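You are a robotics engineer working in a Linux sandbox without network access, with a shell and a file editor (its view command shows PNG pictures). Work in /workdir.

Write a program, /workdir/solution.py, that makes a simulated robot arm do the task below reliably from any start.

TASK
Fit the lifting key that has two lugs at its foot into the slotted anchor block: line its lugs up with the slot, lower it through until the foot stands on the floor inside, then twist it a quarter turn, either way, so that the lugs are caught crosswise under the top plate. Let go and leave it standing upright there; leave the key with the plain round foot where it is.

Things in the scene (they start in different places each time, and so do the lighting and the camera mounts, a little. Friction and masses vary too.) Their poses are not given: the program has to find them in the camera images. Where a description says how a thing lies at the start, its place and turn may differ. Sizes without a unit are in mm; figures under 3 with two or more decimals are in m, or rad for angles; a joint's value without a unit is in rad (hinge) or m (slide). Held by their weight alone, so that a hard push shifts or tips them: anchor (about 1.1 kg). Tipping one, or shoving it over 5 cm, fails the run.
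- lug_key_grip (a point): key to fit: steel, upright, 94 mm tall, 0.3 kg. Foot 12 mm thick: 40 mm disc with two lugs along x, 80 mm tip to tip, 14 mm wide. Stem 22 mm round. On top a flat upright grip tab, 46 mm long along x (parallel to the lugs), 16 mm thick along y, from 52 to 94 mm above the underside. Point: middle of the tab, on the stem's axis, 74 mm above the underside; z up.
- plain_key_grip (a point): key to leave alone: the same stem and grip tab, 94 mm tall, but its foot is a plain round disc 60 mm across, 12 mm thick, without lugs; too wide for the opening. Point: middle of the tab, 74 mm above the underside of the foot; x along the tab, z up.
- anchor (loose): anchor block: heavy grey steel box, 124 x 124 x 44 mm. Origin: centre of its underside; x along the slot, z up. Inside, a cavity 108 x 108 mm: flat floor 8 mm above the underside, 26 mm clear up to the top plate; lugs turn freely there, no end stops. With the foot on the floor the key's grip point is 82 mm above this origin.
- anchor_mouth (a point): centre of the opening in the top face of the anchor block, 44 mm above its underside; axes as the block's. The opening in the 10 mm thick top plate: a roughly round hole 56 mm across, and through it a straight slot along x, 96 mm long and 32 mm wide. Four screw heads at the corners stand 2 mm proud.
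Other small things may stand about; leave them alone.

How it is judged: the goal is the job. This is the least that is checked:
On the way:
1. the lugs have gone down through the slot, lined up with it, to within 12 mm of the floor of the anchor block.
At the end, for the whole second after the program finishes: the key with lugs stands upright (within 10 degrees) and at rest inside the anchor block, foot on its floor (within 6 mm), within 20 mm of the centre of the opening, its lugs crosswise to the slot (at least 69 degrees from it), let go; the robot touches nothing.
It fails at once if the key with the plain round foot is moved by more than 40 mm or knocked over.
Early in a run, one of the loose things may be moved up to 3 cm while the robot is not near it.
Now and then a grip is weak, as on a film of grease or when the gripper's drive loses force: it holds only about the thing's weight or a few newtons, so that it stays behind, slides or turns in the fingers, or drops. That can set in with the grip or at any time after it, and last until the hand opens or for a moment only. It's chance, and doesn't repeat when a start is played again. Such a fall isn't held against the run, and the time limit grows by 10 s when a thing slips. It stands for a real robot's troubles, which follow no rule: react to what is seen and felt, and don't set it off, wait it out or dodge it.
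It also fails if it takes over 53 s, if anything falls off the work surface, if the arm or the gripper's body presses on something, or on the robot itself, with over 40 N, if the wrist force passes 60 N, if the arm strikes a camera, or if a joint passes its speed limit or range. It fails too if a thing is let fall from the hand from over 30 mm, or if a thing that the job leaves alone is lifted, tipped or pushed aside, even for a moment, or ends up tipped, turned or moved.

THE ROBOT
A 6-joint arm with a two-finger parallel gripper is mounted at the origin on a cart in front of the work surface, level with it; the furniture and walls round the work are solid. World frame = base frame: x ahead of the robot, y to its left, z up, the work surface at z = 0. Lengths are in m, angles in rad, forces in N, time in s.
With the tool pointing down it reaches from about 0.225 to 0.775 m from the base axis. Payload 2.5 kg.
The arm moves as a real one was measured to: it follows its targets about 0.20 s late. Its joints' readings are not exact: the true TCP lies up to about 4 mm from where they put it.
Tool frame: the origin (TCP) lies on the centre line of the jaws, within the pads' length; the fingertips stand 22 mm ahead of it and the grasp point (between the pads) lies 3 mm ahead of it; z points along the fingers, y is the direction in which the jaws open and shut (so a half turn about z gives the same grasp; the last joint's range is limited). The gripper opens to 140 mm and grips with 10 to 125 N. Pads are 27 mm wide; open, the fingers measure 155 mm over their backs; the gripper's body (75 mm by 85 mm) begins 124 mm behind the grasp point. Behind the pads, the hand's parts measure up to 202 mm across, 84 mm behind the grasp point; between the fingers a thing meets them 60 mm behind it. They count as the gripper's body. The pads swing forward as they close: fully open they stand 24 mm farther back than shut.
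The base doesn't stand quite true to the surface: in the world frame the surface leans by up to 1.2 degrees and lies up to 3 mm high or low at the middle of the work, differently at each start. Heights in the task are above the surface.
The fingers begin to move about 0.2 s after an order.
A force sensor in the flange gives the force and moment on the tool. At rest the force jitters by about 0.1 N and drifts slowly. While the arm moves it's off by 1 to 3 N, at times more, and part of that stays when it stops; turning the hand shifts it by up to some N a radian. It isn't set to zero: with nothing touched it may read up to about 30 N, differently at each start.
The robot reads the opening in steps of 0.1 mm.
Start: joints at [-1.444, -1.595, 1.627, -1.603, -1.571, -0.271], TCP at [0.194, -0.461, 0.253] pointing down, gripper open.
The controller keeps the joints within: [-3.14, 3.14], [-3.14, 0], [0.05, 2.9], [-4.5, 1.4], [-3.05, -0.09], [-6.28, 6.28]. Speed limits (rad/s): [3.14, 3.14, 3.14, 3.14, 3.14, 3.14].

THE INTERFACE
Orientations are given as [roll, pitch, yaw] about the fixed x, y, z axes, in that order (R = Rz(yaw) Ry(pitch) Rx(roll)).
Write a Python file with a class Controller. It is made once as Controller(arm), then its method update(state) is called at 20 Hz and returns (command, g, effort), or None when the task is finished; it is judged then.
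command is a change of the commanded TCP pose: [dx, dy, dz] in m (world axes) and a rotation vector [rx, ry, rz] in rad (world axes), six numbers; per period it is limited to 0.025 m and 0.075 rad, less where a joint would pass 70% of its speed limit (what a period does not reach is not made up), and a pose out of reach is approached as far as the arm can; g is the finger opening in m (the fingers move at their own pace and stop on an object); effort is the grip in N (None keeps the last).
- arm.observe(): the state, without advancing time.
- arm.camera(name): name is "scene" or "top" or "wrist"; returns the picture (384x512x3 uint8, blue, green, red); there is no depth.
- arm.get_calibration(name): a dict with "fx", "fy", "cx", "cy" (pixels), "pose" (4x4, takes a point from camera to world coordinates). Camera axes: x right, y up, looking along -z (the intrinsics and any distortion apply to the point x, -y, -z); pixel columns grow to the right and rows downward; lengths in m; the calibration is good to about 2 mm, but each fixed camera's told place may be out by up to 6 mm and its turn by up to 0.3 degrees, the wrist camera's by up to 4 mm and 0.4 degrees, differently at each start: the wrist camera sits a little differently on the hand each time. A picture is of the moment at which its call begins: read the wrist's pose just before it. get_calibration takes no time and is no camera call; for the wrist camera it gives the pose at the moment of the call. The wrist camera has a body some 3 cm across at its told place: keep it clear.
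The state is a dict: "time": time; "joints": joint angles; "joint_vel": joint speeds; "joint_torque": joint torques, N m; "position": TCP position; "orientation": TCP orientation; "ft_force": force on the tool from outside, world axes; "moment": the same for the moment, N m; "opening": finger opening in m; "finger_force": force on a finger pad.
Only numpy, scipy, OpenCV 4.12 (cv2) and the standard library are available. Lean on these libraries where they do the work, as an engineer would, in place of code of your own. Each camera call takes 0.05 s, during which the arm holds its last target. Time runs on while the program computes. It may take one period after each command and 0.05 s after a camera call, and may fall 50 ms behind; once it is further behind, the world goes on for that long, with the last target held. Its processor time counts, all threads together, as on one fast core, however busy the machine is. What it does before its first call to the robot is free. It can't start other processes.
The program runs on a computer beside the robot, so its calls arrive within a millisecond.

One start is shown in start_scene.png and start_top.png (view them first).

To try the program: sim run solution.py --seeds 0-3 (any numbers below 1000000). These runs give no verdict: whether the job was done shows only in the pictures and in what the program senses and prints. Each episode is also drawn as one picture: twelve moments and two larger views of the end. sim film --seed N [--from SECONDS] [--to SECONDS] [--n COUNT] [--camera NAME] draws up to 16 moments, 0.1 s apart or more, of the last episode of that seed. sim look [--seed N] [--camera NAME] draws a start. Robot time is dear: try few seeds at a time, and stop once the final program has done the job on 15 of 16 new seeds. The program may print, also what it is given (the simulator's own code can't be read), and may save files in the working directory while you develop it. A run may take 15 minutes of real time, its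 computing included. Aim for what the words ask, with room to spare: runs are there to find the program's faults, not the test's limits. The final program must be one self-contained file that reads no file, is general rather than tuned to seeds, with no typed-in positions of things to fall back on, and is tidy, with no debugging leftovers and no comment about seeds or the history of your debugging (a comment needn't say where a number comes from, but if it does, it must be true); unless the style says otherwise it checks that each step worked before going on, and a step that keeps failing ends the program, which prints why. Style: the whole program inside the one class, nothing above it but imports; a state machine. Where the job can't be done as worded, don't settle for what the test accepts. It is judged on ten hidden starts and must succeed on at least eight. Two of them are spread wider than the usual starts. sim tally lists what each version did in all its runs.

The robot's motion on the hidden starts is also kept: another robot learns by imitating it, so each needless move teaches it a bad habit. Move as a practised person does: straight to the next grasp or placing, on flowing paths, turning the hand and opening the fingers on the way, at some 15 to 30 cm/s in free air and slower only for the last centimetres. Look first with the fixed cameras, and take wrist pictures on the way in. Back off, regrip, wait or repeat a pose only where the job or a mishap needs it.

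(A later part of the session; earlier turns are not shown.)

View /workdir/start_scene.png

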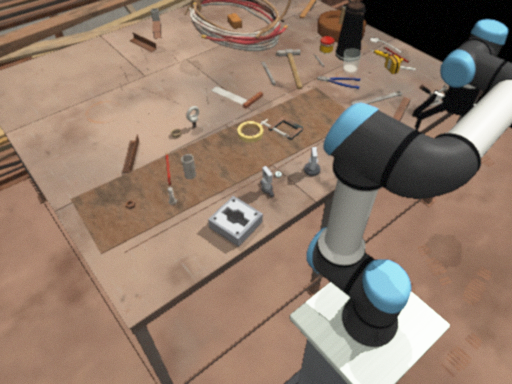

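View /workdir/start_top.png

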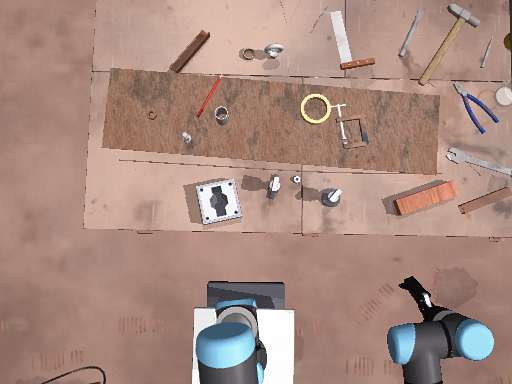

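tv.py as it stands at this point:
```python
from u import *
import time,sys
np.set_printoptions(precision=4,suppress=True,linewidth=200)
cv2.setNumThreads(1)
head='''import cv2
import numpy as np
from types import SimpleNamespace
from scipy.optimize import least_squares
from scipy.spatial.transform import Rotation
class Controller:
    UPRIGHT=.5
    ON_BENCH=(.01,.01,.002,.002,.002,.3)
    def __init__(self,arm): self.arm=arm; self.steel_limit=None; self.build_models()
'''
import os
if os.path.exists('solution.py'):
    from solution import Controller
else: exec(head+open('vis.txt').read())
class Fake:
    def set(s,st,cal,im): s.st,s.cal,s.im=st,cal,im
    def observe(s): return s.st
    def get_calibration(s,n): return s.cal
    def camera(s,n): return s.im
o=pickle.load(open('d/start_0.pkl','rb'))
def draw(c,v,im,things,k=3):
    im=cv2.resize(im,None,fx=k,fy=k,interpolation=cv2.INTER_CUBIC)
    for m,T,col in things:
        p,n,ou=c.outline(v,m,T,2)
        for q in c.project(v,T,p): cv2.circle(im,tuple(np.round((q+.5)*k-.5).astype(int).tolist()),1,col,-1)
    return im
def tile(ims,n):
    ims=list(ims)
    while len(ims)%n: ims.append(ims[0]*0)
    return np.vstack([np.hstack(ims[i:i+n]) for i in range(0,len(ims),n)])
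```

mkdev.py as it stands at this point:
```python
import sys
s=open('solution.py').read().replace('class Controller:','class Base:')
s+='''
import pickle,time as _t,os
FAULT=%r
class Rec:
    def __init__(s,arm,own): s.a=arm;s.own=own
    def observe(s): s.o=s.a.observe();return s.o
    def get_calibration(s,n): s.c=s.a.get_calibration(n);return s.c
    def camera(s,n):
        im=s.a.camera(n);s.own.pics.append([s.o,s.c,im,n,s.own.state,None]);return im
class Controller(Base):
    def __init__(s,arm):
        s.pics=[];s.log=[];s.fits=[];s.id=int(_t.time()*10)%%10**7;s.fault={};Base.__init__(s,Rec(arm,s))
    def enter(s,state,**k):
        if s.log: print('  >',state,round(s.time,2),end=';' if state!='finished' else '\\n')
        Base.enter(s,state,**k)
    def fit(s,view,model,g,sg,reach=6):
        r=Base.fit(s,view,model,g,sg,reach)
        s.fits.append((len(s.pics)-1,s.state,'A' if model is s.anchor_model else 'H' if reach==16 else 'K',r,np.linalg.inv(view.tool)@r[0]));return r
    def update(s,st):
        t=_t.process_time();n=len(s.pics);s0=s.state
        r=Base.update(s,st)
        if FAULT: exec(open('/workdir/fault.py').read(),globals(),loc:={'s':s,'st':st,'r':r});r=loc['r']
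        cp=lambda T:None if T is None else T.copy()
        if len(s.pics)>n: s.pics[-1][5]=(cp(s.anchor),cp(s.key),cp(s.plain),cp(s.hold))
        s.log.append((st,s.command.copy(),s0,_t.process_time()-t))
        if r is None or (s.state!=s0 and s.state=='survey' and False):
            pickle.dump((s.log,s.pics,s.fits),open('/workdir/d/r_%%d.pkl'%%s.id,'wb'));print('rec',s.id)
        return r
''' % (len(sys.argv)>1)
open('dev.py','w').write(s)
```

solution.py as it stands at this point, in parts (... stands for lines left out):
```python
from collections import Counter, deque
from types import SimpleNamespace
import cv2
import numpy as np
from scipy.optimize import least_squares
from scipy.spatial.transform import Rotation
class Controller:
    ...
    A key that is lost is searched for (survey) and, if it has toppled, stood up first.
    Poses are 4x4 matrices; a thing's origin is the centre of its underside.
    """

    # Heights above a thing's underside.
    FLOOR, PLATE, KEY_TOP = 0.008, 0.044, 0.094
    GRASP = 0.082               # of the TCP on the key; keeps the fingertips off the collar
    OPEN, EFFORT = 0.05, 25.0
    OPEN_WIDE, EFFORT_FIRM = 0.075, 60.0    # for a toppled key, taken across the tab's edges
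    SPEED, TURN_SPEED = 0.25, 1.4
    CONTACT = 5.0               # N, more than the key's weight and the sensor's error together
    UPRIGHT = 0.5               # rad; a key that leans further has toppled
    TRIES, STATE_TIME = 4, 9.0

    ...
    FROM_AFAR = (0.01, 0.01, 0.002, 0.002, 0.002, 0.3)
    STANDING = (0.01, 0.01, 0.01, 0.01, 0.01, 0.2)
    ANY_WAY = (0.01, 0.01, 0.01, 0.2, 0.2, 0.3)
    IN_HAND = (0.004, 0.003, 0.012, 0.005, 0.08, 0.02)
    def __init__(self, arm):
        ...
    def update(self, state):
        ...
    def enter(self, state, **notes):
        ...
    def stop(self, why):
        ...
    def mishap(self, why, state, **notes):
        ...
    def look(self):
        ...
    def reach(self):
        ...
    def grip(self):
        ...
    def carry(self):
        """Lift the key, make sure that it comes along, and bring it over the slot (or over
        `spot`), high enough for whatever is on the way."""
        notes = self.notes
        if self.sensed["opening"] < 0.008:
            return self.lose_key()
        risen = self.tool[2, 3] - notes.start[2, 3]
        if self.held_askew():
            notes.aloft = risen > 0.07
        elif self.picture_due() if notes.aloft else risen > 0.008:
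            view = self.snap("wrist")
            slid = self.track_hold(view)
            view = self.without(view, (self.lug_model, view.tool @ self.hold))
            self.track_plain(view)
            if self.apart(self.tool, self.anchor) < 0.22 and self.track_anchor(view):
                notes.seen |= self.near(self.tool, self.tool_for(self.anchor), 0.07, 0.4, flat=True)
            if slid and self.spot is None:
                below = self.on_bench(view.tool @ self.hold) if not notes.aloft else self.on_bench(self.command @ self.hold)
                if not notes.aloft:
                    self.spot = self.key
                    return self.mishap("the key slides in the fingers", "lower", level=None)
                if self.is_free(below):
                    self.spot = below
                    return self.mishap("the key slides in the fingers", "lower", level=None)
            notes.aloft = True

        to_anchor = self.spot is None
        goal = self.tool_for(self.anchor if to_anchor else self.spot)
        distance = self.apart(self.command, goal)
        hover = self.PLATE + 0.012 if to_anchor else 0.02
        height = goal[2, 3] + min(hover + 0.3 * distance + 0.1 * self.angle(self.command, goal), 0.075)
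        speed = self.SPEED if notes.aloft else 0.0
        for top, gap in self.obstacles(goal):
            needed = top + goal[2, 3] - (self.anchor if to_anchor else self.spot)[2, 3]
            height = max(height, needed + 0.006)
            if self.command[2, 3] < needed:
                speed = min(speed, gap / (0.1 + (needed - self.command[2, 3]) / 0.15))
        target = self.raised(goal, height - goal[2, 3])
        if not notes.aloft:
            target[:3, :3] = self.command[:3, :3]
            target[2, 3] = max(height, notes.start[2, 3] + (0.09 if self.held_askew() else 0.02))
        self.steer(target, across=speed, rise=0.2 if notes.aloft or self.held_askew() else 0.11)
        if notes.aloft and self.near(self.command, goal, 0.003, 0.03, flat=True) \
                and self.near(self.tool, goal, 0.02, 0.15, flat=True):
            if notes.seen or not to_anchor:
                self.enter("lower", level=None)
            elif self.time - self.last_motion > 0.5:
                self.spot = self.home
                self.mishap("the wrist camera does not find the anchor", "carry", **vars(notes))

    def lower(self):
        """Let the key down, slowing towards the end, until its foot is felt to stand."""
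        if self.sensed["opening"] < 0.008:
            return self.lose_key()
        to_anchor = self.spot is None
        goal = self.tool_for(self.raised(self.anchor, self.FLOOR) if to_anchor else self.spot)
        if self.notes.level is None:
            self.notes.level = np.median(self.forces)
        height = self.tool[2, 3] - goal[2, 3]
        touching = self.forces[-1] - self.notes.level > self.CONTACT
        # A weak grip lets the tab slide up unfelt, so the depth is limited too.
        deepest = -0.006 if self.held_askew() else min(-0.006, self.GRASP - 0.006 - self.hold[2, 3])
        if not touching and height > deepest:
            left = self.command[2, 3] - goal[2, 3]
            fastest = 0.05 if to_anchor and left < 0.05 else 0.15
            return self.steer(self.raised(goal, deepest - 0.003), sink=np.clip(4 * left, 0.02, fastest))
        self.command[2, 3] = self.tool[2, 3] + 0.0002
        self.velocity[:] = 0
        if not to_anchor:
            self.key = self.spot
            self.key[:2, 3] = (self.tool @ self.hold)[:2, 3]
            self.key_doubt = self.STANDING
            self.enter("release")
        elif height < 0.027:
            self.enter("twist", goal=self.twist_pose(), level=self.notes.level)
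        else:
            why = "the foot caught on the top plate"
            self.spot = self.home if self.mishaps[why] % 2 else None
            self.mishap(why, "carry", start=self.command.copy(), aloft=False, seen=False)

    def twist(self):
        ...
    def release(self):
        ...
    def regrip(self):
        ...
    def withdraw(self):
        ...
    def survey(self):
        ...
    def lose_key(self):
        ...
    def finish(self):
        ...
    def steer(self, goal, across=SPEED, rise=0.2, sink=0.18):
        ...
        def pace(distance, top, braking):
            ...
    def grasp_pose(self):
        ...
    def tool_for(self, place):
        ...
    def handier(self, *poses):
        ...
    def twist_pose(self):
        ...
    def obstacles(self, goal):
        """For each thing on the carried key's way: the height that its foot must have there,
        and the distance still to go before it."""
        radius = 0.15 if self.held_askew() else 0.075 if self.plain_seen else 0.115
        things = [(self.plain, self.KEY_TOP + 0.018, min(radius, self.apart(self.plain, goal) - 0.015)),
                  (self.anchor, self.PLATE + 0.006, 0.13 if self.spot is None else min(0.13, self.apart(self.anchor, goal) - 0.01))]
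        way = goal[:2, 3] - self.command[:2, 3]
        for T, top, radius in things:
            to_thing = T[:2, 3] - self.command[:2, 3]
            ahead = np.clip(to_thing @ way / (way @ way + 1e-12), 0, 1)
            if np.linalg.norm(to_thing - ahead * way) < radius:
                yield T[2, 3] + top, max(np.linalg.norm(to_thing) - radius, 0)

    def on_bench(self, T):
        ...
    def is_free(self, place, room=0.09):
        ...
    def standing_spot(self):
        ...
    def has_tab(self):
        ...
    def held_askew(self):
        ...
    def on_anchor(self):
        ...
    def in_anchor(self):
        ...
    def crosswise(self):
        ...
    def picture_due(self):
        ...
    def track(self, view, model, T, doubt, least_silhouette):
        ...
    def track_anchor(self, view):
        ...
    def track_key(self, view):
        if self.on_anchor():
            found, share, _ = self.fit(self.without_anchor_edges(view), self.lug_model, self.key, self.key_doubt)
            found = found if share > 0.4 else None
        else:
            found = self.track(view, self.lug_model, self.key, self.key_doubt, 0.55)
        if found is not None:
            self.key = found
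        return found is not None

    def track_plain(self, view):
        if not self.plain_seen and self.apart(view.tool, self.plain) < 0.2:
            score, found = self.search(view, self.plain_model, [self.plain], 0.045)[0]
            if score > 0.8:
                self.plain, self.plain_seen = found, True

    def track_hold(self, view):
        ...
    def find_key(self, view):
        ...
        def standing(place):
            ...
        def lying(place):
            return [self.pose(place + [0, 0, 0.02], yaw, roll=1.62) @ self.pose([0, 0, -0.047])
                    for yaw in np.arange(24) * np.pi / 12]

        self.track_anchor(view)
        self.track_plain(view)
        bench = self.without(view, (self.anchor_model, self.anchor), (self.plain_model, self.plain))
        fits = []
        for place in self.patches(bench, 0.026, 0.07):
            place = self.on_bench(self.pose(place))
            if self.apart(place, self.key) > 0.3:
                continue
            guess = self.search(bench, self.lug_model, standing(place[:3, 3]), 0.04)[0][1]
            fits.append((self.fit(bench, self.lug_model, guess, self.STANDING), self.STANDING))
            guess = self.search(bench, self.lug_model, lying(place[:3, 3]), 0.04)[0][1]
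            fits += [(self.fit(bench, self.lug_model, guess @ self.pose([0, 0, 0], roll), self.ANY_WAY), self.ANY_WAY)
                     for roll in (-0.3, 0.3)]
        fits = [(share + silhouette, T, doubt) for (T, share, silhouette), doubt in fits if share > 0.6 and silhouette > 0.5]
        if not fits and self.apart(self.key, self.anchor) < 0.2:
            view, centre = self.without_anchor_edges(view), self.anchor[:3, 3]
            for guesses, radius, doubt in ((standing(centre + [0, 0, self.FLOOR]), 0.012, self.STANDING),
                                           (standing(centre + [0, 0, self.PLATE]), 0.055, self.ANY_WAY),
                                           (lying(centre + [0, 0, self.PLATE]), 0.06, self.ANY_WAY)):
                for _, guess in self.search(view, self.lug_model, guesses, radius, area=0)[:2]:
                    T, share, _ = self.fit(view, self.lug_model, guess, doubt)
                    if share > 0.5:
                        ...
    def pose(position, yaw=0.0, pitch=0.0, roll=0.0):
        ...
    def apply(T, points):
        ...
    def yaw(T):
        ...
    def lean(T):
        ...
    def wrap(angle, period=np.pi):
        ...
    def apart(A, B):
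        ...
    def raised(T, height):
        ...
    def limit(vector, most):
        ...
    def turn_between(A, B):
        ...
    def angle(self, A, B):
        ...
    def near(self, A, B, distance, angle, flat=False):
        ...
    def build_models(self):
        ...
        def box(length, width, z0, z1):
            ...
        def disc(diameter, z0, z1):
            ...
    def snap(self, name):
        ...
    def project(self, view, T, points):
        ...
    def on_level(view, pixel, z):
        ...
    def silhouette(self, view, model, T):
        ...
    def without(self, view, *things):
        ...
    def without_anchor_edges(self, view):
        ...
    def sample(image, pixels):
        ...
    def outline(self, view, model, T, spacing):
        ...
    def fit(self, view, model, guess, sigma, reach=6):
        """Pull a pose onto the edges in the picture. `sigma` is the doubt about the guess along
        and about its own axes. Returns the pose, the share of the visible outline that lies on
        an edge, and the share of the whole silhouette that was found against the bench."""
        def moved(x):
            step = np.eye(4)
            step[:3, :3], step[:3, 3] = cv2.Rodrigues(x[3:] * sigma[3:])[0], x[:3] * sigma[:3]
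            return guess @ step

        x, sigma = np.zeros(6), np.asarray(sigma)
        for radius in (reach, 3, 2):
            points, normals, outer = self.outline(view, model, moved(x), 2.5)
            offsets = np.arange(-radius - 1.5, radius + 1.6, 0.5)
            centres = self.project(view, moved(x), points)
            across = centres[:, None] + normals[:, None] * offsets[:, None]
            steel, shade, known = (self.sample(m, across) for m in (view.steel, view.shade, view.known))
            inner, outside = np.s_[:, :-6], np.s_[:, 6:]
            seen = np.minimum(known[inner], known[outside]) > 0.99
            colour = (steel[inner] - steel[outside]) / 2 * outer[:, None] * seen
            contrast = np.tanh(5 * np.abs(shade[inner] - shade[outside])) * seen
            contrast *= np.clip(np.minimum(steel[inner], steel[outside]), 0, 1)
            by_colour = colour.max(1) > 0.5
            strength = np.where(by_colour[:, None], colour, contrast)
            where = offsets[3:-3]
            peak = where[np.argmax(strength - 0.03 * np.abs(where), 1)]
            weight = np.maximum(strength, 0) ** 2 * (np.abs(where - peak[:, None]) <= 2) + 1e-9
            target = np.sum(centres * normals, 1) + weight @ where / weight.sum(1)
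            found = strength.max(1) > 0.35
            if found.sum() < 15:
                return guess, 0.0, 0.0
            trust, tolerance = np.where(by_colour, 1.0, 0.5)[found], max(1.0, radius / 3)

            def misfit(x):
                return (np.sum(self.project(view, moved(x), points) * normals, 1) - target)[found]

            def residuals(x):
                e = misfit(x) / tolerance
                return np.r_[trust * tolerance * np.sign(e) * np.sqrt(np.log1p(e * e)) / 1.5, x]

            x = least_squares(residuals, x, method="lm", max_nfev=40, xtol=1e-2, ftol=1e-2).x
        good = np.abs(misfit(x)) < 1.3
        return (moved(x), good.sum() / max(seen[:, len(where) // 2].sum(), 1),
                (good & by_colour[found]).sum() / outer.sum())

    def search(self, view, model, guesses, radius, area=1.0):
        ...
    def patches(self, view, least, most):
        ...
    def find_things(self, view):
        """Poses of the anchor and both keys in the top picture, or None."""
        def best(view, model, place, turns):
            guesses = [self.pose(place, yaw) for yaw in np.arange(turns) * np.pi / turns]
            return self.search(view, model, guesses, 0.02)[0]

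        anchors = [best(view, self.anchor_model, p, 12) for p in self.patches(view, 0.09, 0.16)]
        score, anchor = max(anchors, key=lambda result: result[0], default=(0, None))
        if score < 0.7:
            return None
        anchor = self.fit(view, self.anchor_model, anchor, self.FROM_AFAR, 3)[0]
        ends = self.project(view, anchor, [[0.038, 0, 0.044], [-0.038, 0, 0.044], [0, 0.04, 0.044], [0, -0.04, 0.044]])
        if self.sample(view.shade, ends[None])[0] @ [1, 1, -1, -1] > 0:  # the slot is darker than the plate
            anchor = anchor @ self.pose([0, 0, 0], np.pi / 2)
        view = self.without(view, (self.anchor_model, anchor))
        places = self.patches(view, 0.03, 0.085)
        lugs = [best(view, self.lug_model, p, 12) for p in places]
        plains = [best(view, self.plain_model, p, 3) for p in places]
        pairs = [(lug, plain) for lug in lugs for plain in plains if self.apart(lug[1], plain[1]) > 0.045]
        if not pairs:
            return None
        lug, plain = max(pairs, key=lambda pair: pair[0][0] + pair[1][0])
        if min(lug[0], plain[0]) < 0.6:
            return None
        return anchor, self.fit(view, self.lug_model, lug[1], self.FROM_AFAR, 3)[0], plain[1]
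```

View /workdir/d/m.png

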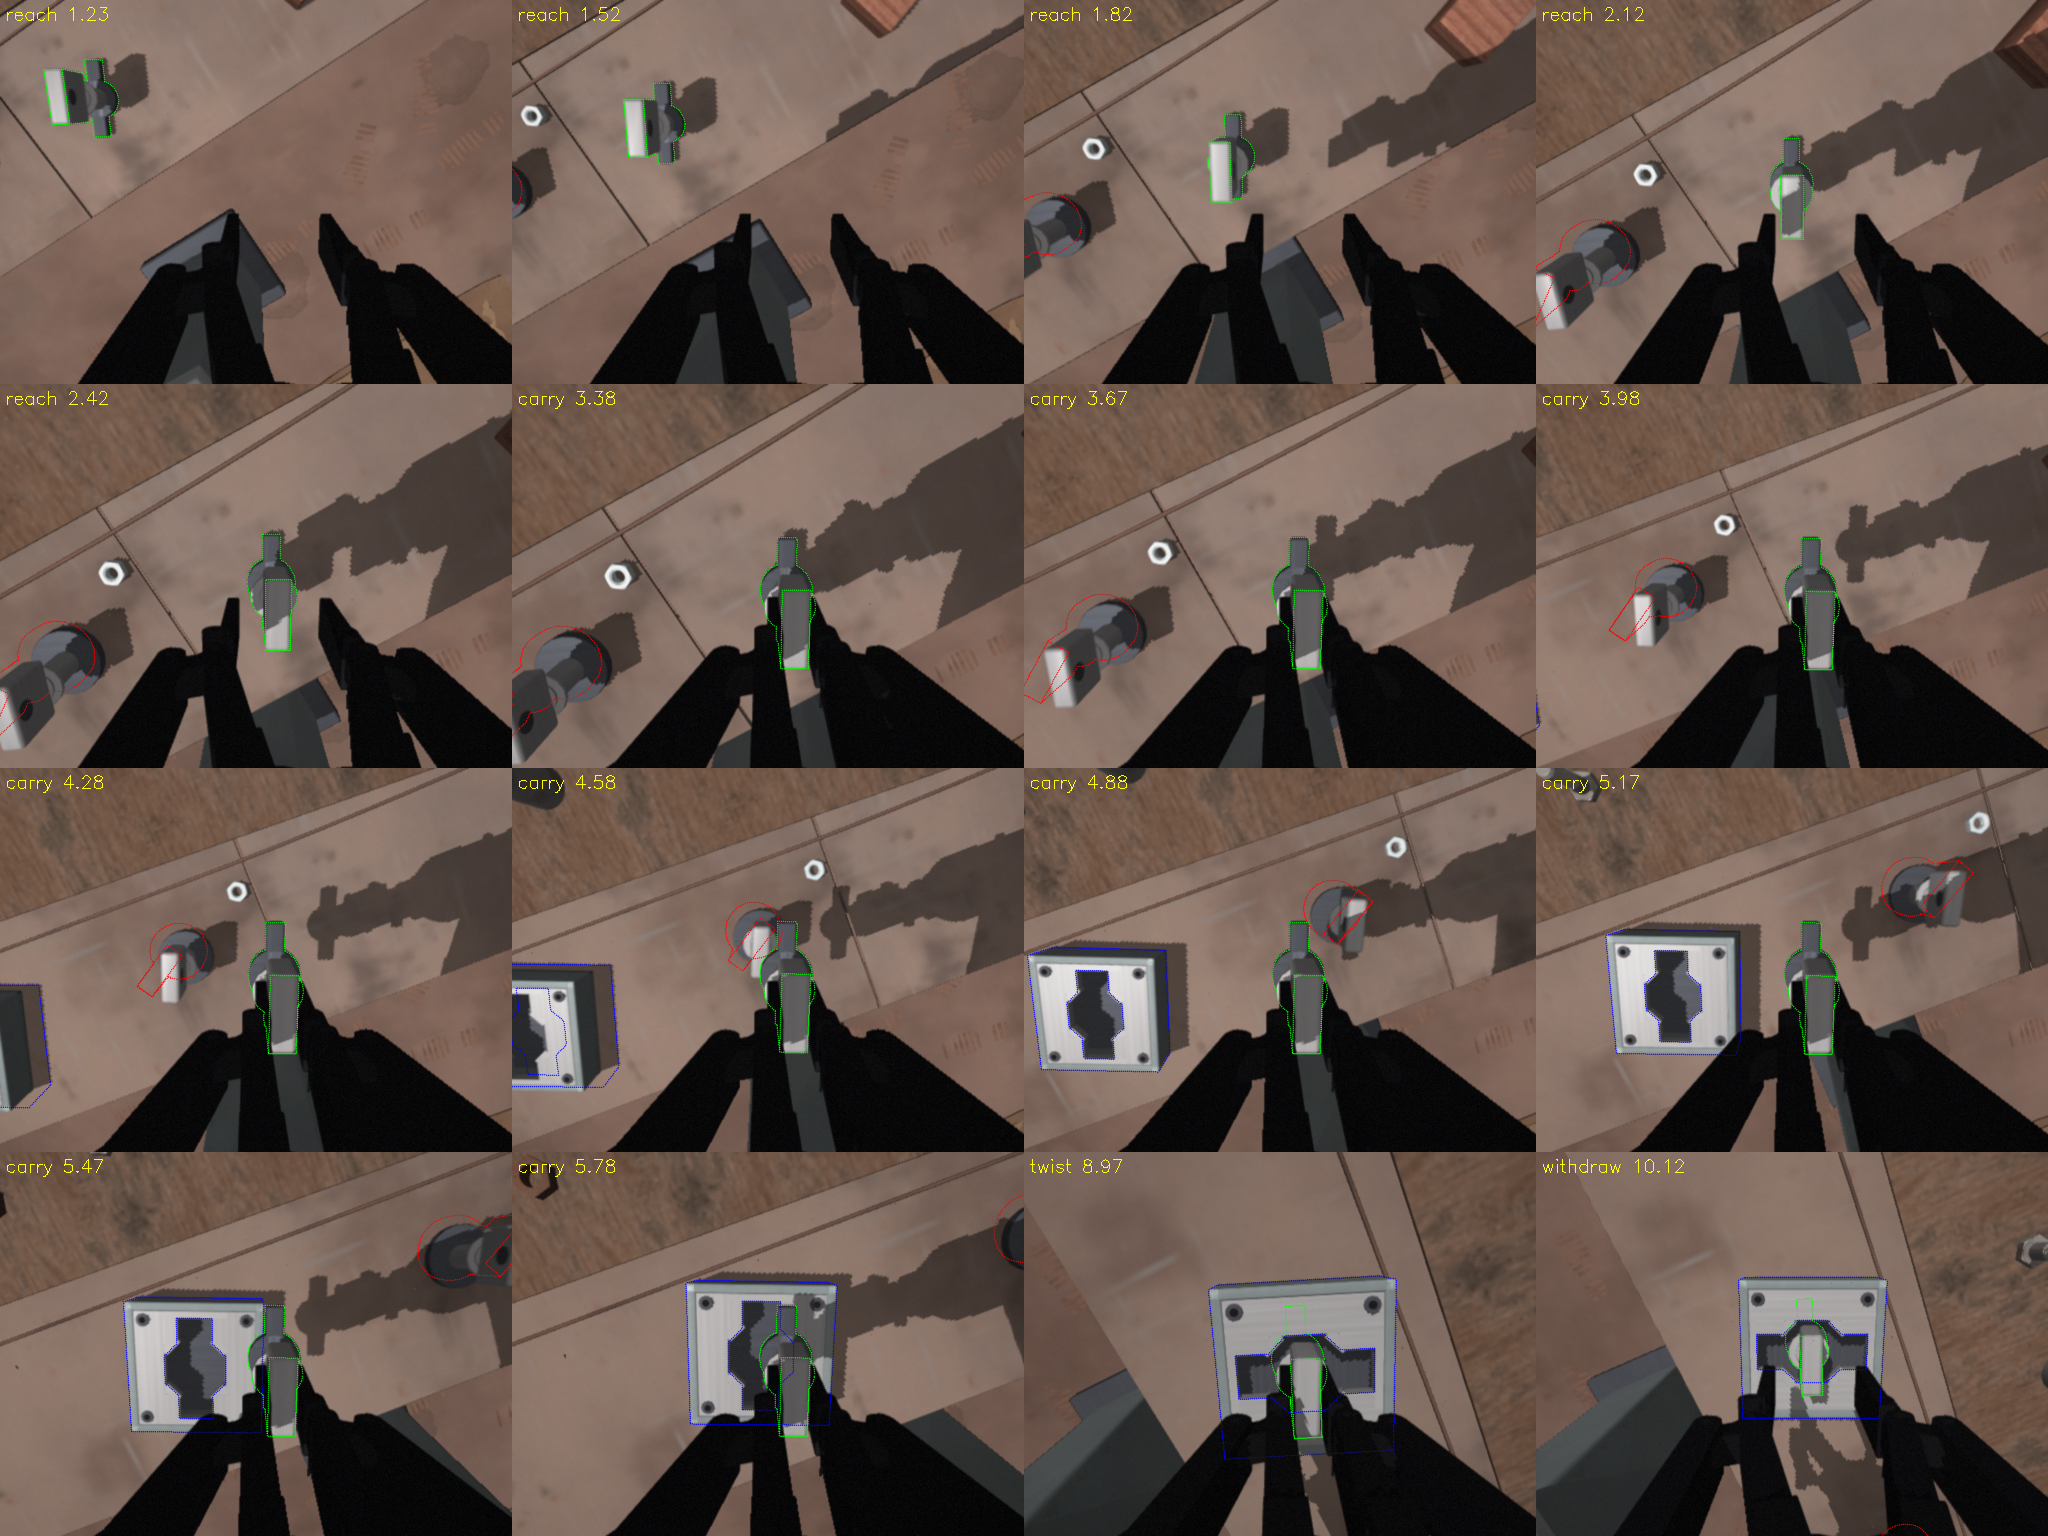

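```bash
cd /workdir; cat > ed.py <<'E'
def edit(*pairs):
    s=open('solution.py').read()
    for a,b in pairs:
        assert s.count(a)==1,(s.count(a),a)
        s=s.replace(a,b)
    open('solution.py','w').write(s)
E
python3 - <<'E'
from ed import edit
edit(("0.05, 25.0","0.05, 18.0"),
("self.plain_model, p, 3)","self.plain_model, p, 6)"),
("self.FROM_AFAR, 3)[0], plain[1]","self.FROM_AFAR, 3)[0], \\\n            self.fit(view, self.plain_model, plain[1], self.FROM_AFAR, 3)[0]"),
("""            score, found = self.search(view, self.plain_model, [self.plain], 0.045)[0]
            if score > 0.8:
""","""            guess = self.search(view, self.plain_model, [self.plain], 0.045)[0][1]
            found, share, silhouette = self.fit(view, self.plain_model, guess, self.STANDING)
            if share > 0.6 and silhouette > 0.7:
"""),
("good.sum() / max(seen[:, len(where) // 2].sum(), 1)","good.sum() / (found | seen[:, len(where) // 2]).sum()"),
("needed + 0.006","needed + 0.012"),("self.KEY_TOP + 0.018","self.KEY_TOP + 0.014"),("self.PLATE + 0.006","self.PLATE + 0.002"),
("gap / (0.1 + (needed - self.command[2, 3]) / 0.15)","0.15 * gap / (needed - self.command[2, 3])"),
)
E
sed -i "s/'H' if reach==16 else 'K'/'P' if model is s.plain_model else 'H' if reach==16 else 'K'/" mkdev.py
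python3 mkdev.py; sim run dev.py --seeds 20-25
```

```text
seed 20: ran (10.99 s, 0.24 s of it while the program computed)
  peaks (forces smoothed over 0.04 s; joint_speed as a share of its limit): {'wrist_N': 18.78, 'joint_speed': 0.44}
  printed:
      > grip 2.74;  > carry 3.19;  > lower 5.44;  > twist 6.89;  > release 8.54;  > withdraw 8.79;Done at 9.7 s: the key stands 2 mm from the centre, its lugs 89 degrees from the slot.
      > finished 9.69
    rec 2197671
seed 21: ran (11.37 s, 0.28 s of it while the program computed)
  peaks (forces smoothed over 0.04 s; joint_speed as a share of its limit): {'wrist_N': 22.34, 'joint_speed': 0.44}
  printed:
      > grip 3.27;  > carry 3.73;  > lower 5.83;  > twist 7.28;  > release 8.93;  > withdraw 9.18;Done at 10.1 s: the key stands 1 mm from the centre, its lugs 89 degrees from the slot.
      > finished 10.08
    rec 2197672
seed 22: ran (10.57 s, 0.17 s of it while the program computed)
  peaks (forces smoothed over 0.04 s; joint_speed as a share of its limit): {'wrist_N': 25.92, 'joint_speed': 0.45}
  printed:
      > grip 3.17;  > carry 3.62;  > lower 4.92;  > twist 6.52;  > release 8.12;  > withdraw 8.37;Done at 9.3 s: the key stands 1 mm from the centre, its lugs 90 degrees from the slot.
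      > finished 9.27
    rec 2197671
seed 23: ran (11.29 s, 0.24 s of it while the program computed)
  peaks (forces smoothed over 0.04 s; joint_speed as a share of its limit): {'wrist_N': 28.95, 'joint_speed': 0.44}
  printed:
      > grip 2.44;  > carry 2.89;  > lower 5.69;  > twist 7.24;  > release 8.84;  > withdraw 9.09;Done at 10.0 s: the key stands 4 mm from the centre, its lugs 87 degrees from the slot.
      > finished 9.99
    rec 2197671
seed 24: ran (11.49 s, 0.34 s of it while the program computed)
  peaks (forces smoothed over 0.04 s; joint_speed as a share of its limit): {'wrist_N': 26.22, 'joint_speed': 0.45}
  printed:
      > grip 2.84;  > carry 3.29;  > lower 5.84;  > twist 7.44;  > release 9.04;  > withdraw 9.29;Done at 10.2 s: the key stands 6 mm from the centre, its lugs 89 degrees from the slot.
      > finished 10.19
    rec 2197981
seed 25: ran (11.26 s, 0.36 s of it while the program computed)
  peaks (forces smoothed over 0.04 s; joint_speed as a share of its limit): {'wrist_N': 19.56, 'joint_speed': 0.58}
  printed:
      > grip 2.66;  > carry 3.11;  > lower 5.66;  > twist 7.21;  > release 8.81;  > withdraw 9.06;Done at 10.0 s: the key stands 0 mm from the centre, its lugs 90 degrees from the slot.
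      > finished 9.96
    rec 2198006
seed 20 drawn, picture: /workdir/pics/film_11_20.png
seed 21 drawn, picture: /workdir/pics/film_11_21.png
seed 22 drawn, picture: /workdir/pics/film_11_22.png
seed 23 drawn, picture: /workdir/pics/film_11_23.png
seed 24 drawn, picture: /workdir/pics/film_11_24.png
seed 25 drawn, picture: /workdir/pics/film_11_25.png
6 run
```

```bash
cd /workdir; sed -i "s/s.id=int(_t.time()\*10)%%10\*\*7/s.id=int.from_bytes(os.urandom(2))/" mkdev.py; grep -c urandom mkdev.py; cat > t3.py <<'E'
from tv import *
import glob
from scipy.spatial.transform import Rotation
def pr(T): return np.r_[T[:3,3]*1000,np.degrees(Rotation.from_matrix(T[:3,:3]).as_euler('xyz'))].round(0)
out=[]
for f in sorted(glob.glob('d/r_*.pkl')):
    log,pics,fits=pickle.load(open(f,'rb'))
    F=np.array([l[0]['ft_force'][2] for l in log]);F-=F[0]
    print(f,{s:round(max(F[i] for i,l in enumerate(log) if l[2]==s)) for s in('grip','twist') if any(l[2]==s for l in log)},'plain',[ (round(x[3][1],2),round(x[3][2],2)) for x in fits if x[2]=='P'][1:])
    if pics[-1][4]!='withdraw': continue
    a=Fake();c=Controller(a);a.set(*pics[0][:3]);c.top_view=c.snap('top');a.set(*pics[-1][:3]);v=c.snap('wrist')
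    c.anchor,c.key,c.plain,c.hold=pics[-1][5];K=c.key;w=c.without_anchor_edges(v)
    r=[c.fit(w,c.lug_model,K@c.pose(d,y),c.STANDING)[1] for d,y in [([0,0,0],0),([0,0,0],1.57),([0,0,0],.7),([.012,.012,0],0),([0,.012,0],.3),([0,.03,.036],0),([0.03,0,.036],1)]]
    print('   ',np.round(r,2));c.home=c.pose(K[:3,3]+[0,-.3,0]);t=time.process_time()
    ok=c.find_key(v);print('   ',ok,pr(np.linalg.inv(K)@c.key),round(time.process_time()-t,2))
    out.append(draw(c,v,pics[-1][2],[(c.lug_model,c.key,(0,255,0))],3)[330:860,560:1090])
cv2.imwrite('d/m.png',tile(out,3))
E
python3 t3.py
```

View /workdir/d/m.png

```text
1
d/r_2196812.pkl {'grip': 19, 'twist': 21} plain []
    [0.82 0.37 0.48 0.3  0.34 0.36 0.31]
    True [-0. -0. -2.  0.  0. -5.] 0.65
d/r_2196815.pkl {'grip': 3, 'twist': 15} plain []
    [0.83 0.34 0.53 0.35 0.56 0.39 0.29]
    True [   2.    1.    3.    0.    0. -176.] 0.63
d/r_2197671.pkl {'grip': 4, 'twist': 31} plain [(np.float64(0.79), np.float64(1.0))]
    [0.83 0.38 0.49 0.34 0.57 0.45 0.23]
    True [-0.  0. -0.  0. -0.  1.] 0.66
d/r_2197672.pkl {'grip': 8, 'twist': 23} plain [(np.float64(1.0), np.float64(0.13)), (np.float64(1.0), np.float64(0.08))]
    [0.84 0.39 0.54 0.47 0.63 0.53 0.4 ]
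    True [-0.  0. -0. -0. -0. -0.] 1.14
d/r_2197981.pkl {'grip': 14, 'twist': 28} plain [(np.float64(0.76), np.float64(0.69)), (np.float64(0.84), np.float64(0.45)), (np.float64(0.9), np.float64(0.45)), (np.float64(0.81), np.float64(0.84))]
    [0.85 0.45 0.51 0.49 0.63 0.54 0.46]
    True [-0. -0. -0. -0. -0.  0.] 0.59
d/r_2198006.pkl {'grip': 2, 'twist': 22} plain [(np.float64(0.84), np.float64(0.96))]
    [0.81 0.33 0.51 0.41 0.46 0.34 0.39]
    True [  -0.    0.   -1.    0.    0. -178.] 1.02
```

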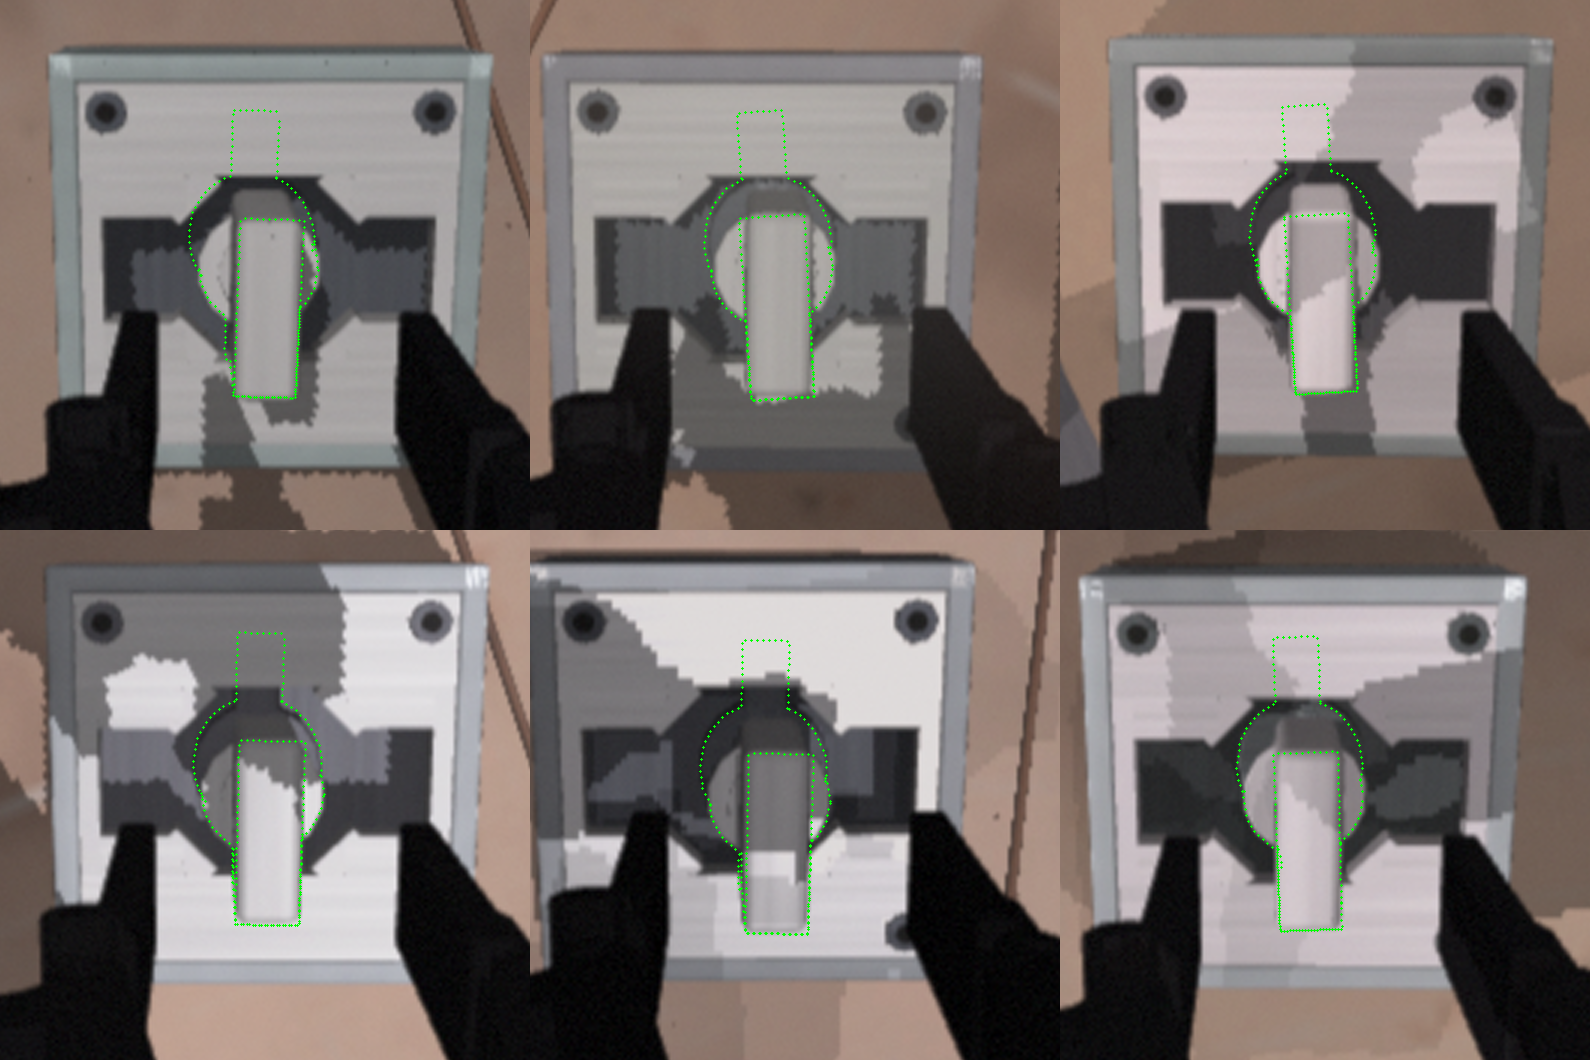

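```bash
cd /workdir; python3 - <<'E'
from ed import edit
edit(("found if share > 0.4 else None","found if share > 0.65 else None"),("                    if share > 0.5:","                    if share > 0.62:"),
("np.clip(4 * left, 0.02, fastest)","np.clip(4.5 * left, 0.012, fastest)"),
("""        self.command[2, 3] = self.tool[2, 3] + 0.0002
""","""        self.command[2, 3] = self.tool[2, 3] + 0.0005
"""))
E
cat > fault.py <<'E'
f=s.fault
MODE=open('/workdir/mode').read().split()
if r is not None:
    m=MODE[0]
    if 't' not in f:
        go=False
        if m=='stay': go=s.state=='carry'
        if m in('drop','blip'): go=s.state=='carry' and s.notes.aloft and s.apart(s.tool,s.anchor)<float(MODE[1])
        if m in('slot','lowblip'): go=s.state=='lower' and s.time-s.entered>float(MODE[1])
        if go: f['t']=s.time;f['n']=0;print('FAULT',m,round(s.time,2))
    if 't' in f and not f.get('over'):
        f['n']+=1
        if r[1]>0 or f['n']>{'stay':99,'drop':4,'slot':4,'blip':1,'lowblip':1}[m]: f['over']=True
        else: r=(r[0],0.0175,r[2])
E
python3 mkdev.py f; echo stay > mode; sim run dev.py --seeds 3; echo blip 0.3 > mode;  sim run dev.py --seeds 5; echo drop 0.3 > mode;  sim run dev.py --seeds 5; echo slot 0 > mode; sim run dev.py --seeds 4
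```

```text
seed 3: ran (20.62 s, 3.52 s of it while the program computed)
  peaks (forces smoothed over 0.04 s; joint_speed as a share of its limit): {'wrist_N': 4.41, 'joint_speed': 0.44}
  printed:
      > grip 2.98;  > carry 3.43;FAULT stay 3.43
      > lower 5.43;  > twist 7.58;9.2 s: the key did not turn in the anchor.
      > survey 9.18;10.7 s: the key cannot be found.
      > survey 10.73;  > reach 11.97;  > grip 13.96;14.8 s: the fingers did not close on the tab.
      > survey 14.76;16.2 s: the key cannot be found.
      > survey 16.16;17.7 s: the key cannot be found.
      > survey 17.7;18.6 s: the key cannot be found.
    Giving up at 18.6 s: the key cannot be found, 4 times.
      > finished 18.64
    rec 29915
seed 3 drawn, picture: /workdir/pics/film_12_3.png
1 run
seed 5: ran (16.67 s, 1.48 s of it while the program computed)
  peaks (forces smoothed over 0.04 s; joint_speed as a share of its limit): {'wrist_N': 12.42, 'joint_speed': 0.3}
  printed:
      > grip 3.02;3.8 s: the fingers did not close on the tab.
      > survey 3.83;  > reach 5.38;  > grip 6.9;7.8 s: the fingers did not close on the tab.
      > survey 7.75;  > reach 9.3;  > grip 10.72;11.5 s: the fingers did not close on the tab.
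      > survey 11.53;  > reach 13.08;  > grip 14.53;15.4 s: the fingers did not close on the tab.
    Giving up at 15.4 s: the fingers did not close on the tab, 4 times.
      > finished 15.38
    rec 62028
seed 5 drawn, picture: /workdir/pics/film_13_5.png
1 run
seed 5: ran (16.9 s, 1.75 s of it while the program computed)
  peaks (forces smoothed over 0.04 s; joint_speed as a share of its limit): {'wrist_N': 13.61, 'joint_speed': 0.3}
  printed:
      > grip 3.08;3.9 s: the fingers did not close on the tab.
      > survey 3.88;  > reach 5.43;  > grip 6.89;7.7 s: the fingers did not close on the tab.
      > survey 7.74;  > reach 9.29;  > grip 10.74;11.5 s: the fingers did not close on the tab.
      > survey 11.54;  > reach 13.09;  > grip 14.71;15.5 s: the fingers did not close on the tab.
    Giving up at 15.5 s: the fingers did not close on the tab, 4 times.
      > finished 15.51
    rec 54157
seed 5 drawn, picture: /workdir/pics/film_14_5.png
1 run
seed 4: ran (21.4 s, 1.65 s of it while the program computed)
  peaks (forces smoothed over 0.04 s; joint_speed as a share of its limit): {'wrist_N': 32.42, 'joint_speed': 0.3}
  printed:
      > grip 3.12;  > carry 3.58;  > lower 5.22;FAULT slot 5.28
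    5.7 s: the foot caught on the top plate.
      > carry 5.67;5.9 s: the key has left the fingers.
      > survey 5.88;  > reach 7.17;  > grip 8.47;9.3 s: the fingers did not close on the tab.
      > survey 9.27;  > reach 10.72;  > grip 12.09;12.9 s: the fingers did not close on the tab.
      > survey 12.89;  > reach 14.34;  > grip 15.68;16.5 s: the fingers did not close on the tab.
      > survey 16.48;  > reach 17.93;  > grip 19.3;20.1 s: the fingers did not close on the tab.
    Giving up at 20.1 s: the fingers did not close on the tab, 4 times.
      > finished 20.1
    rec 25545
seed 4 drawn, picture: /workdir/pics/film_15_4.png
1 run
```

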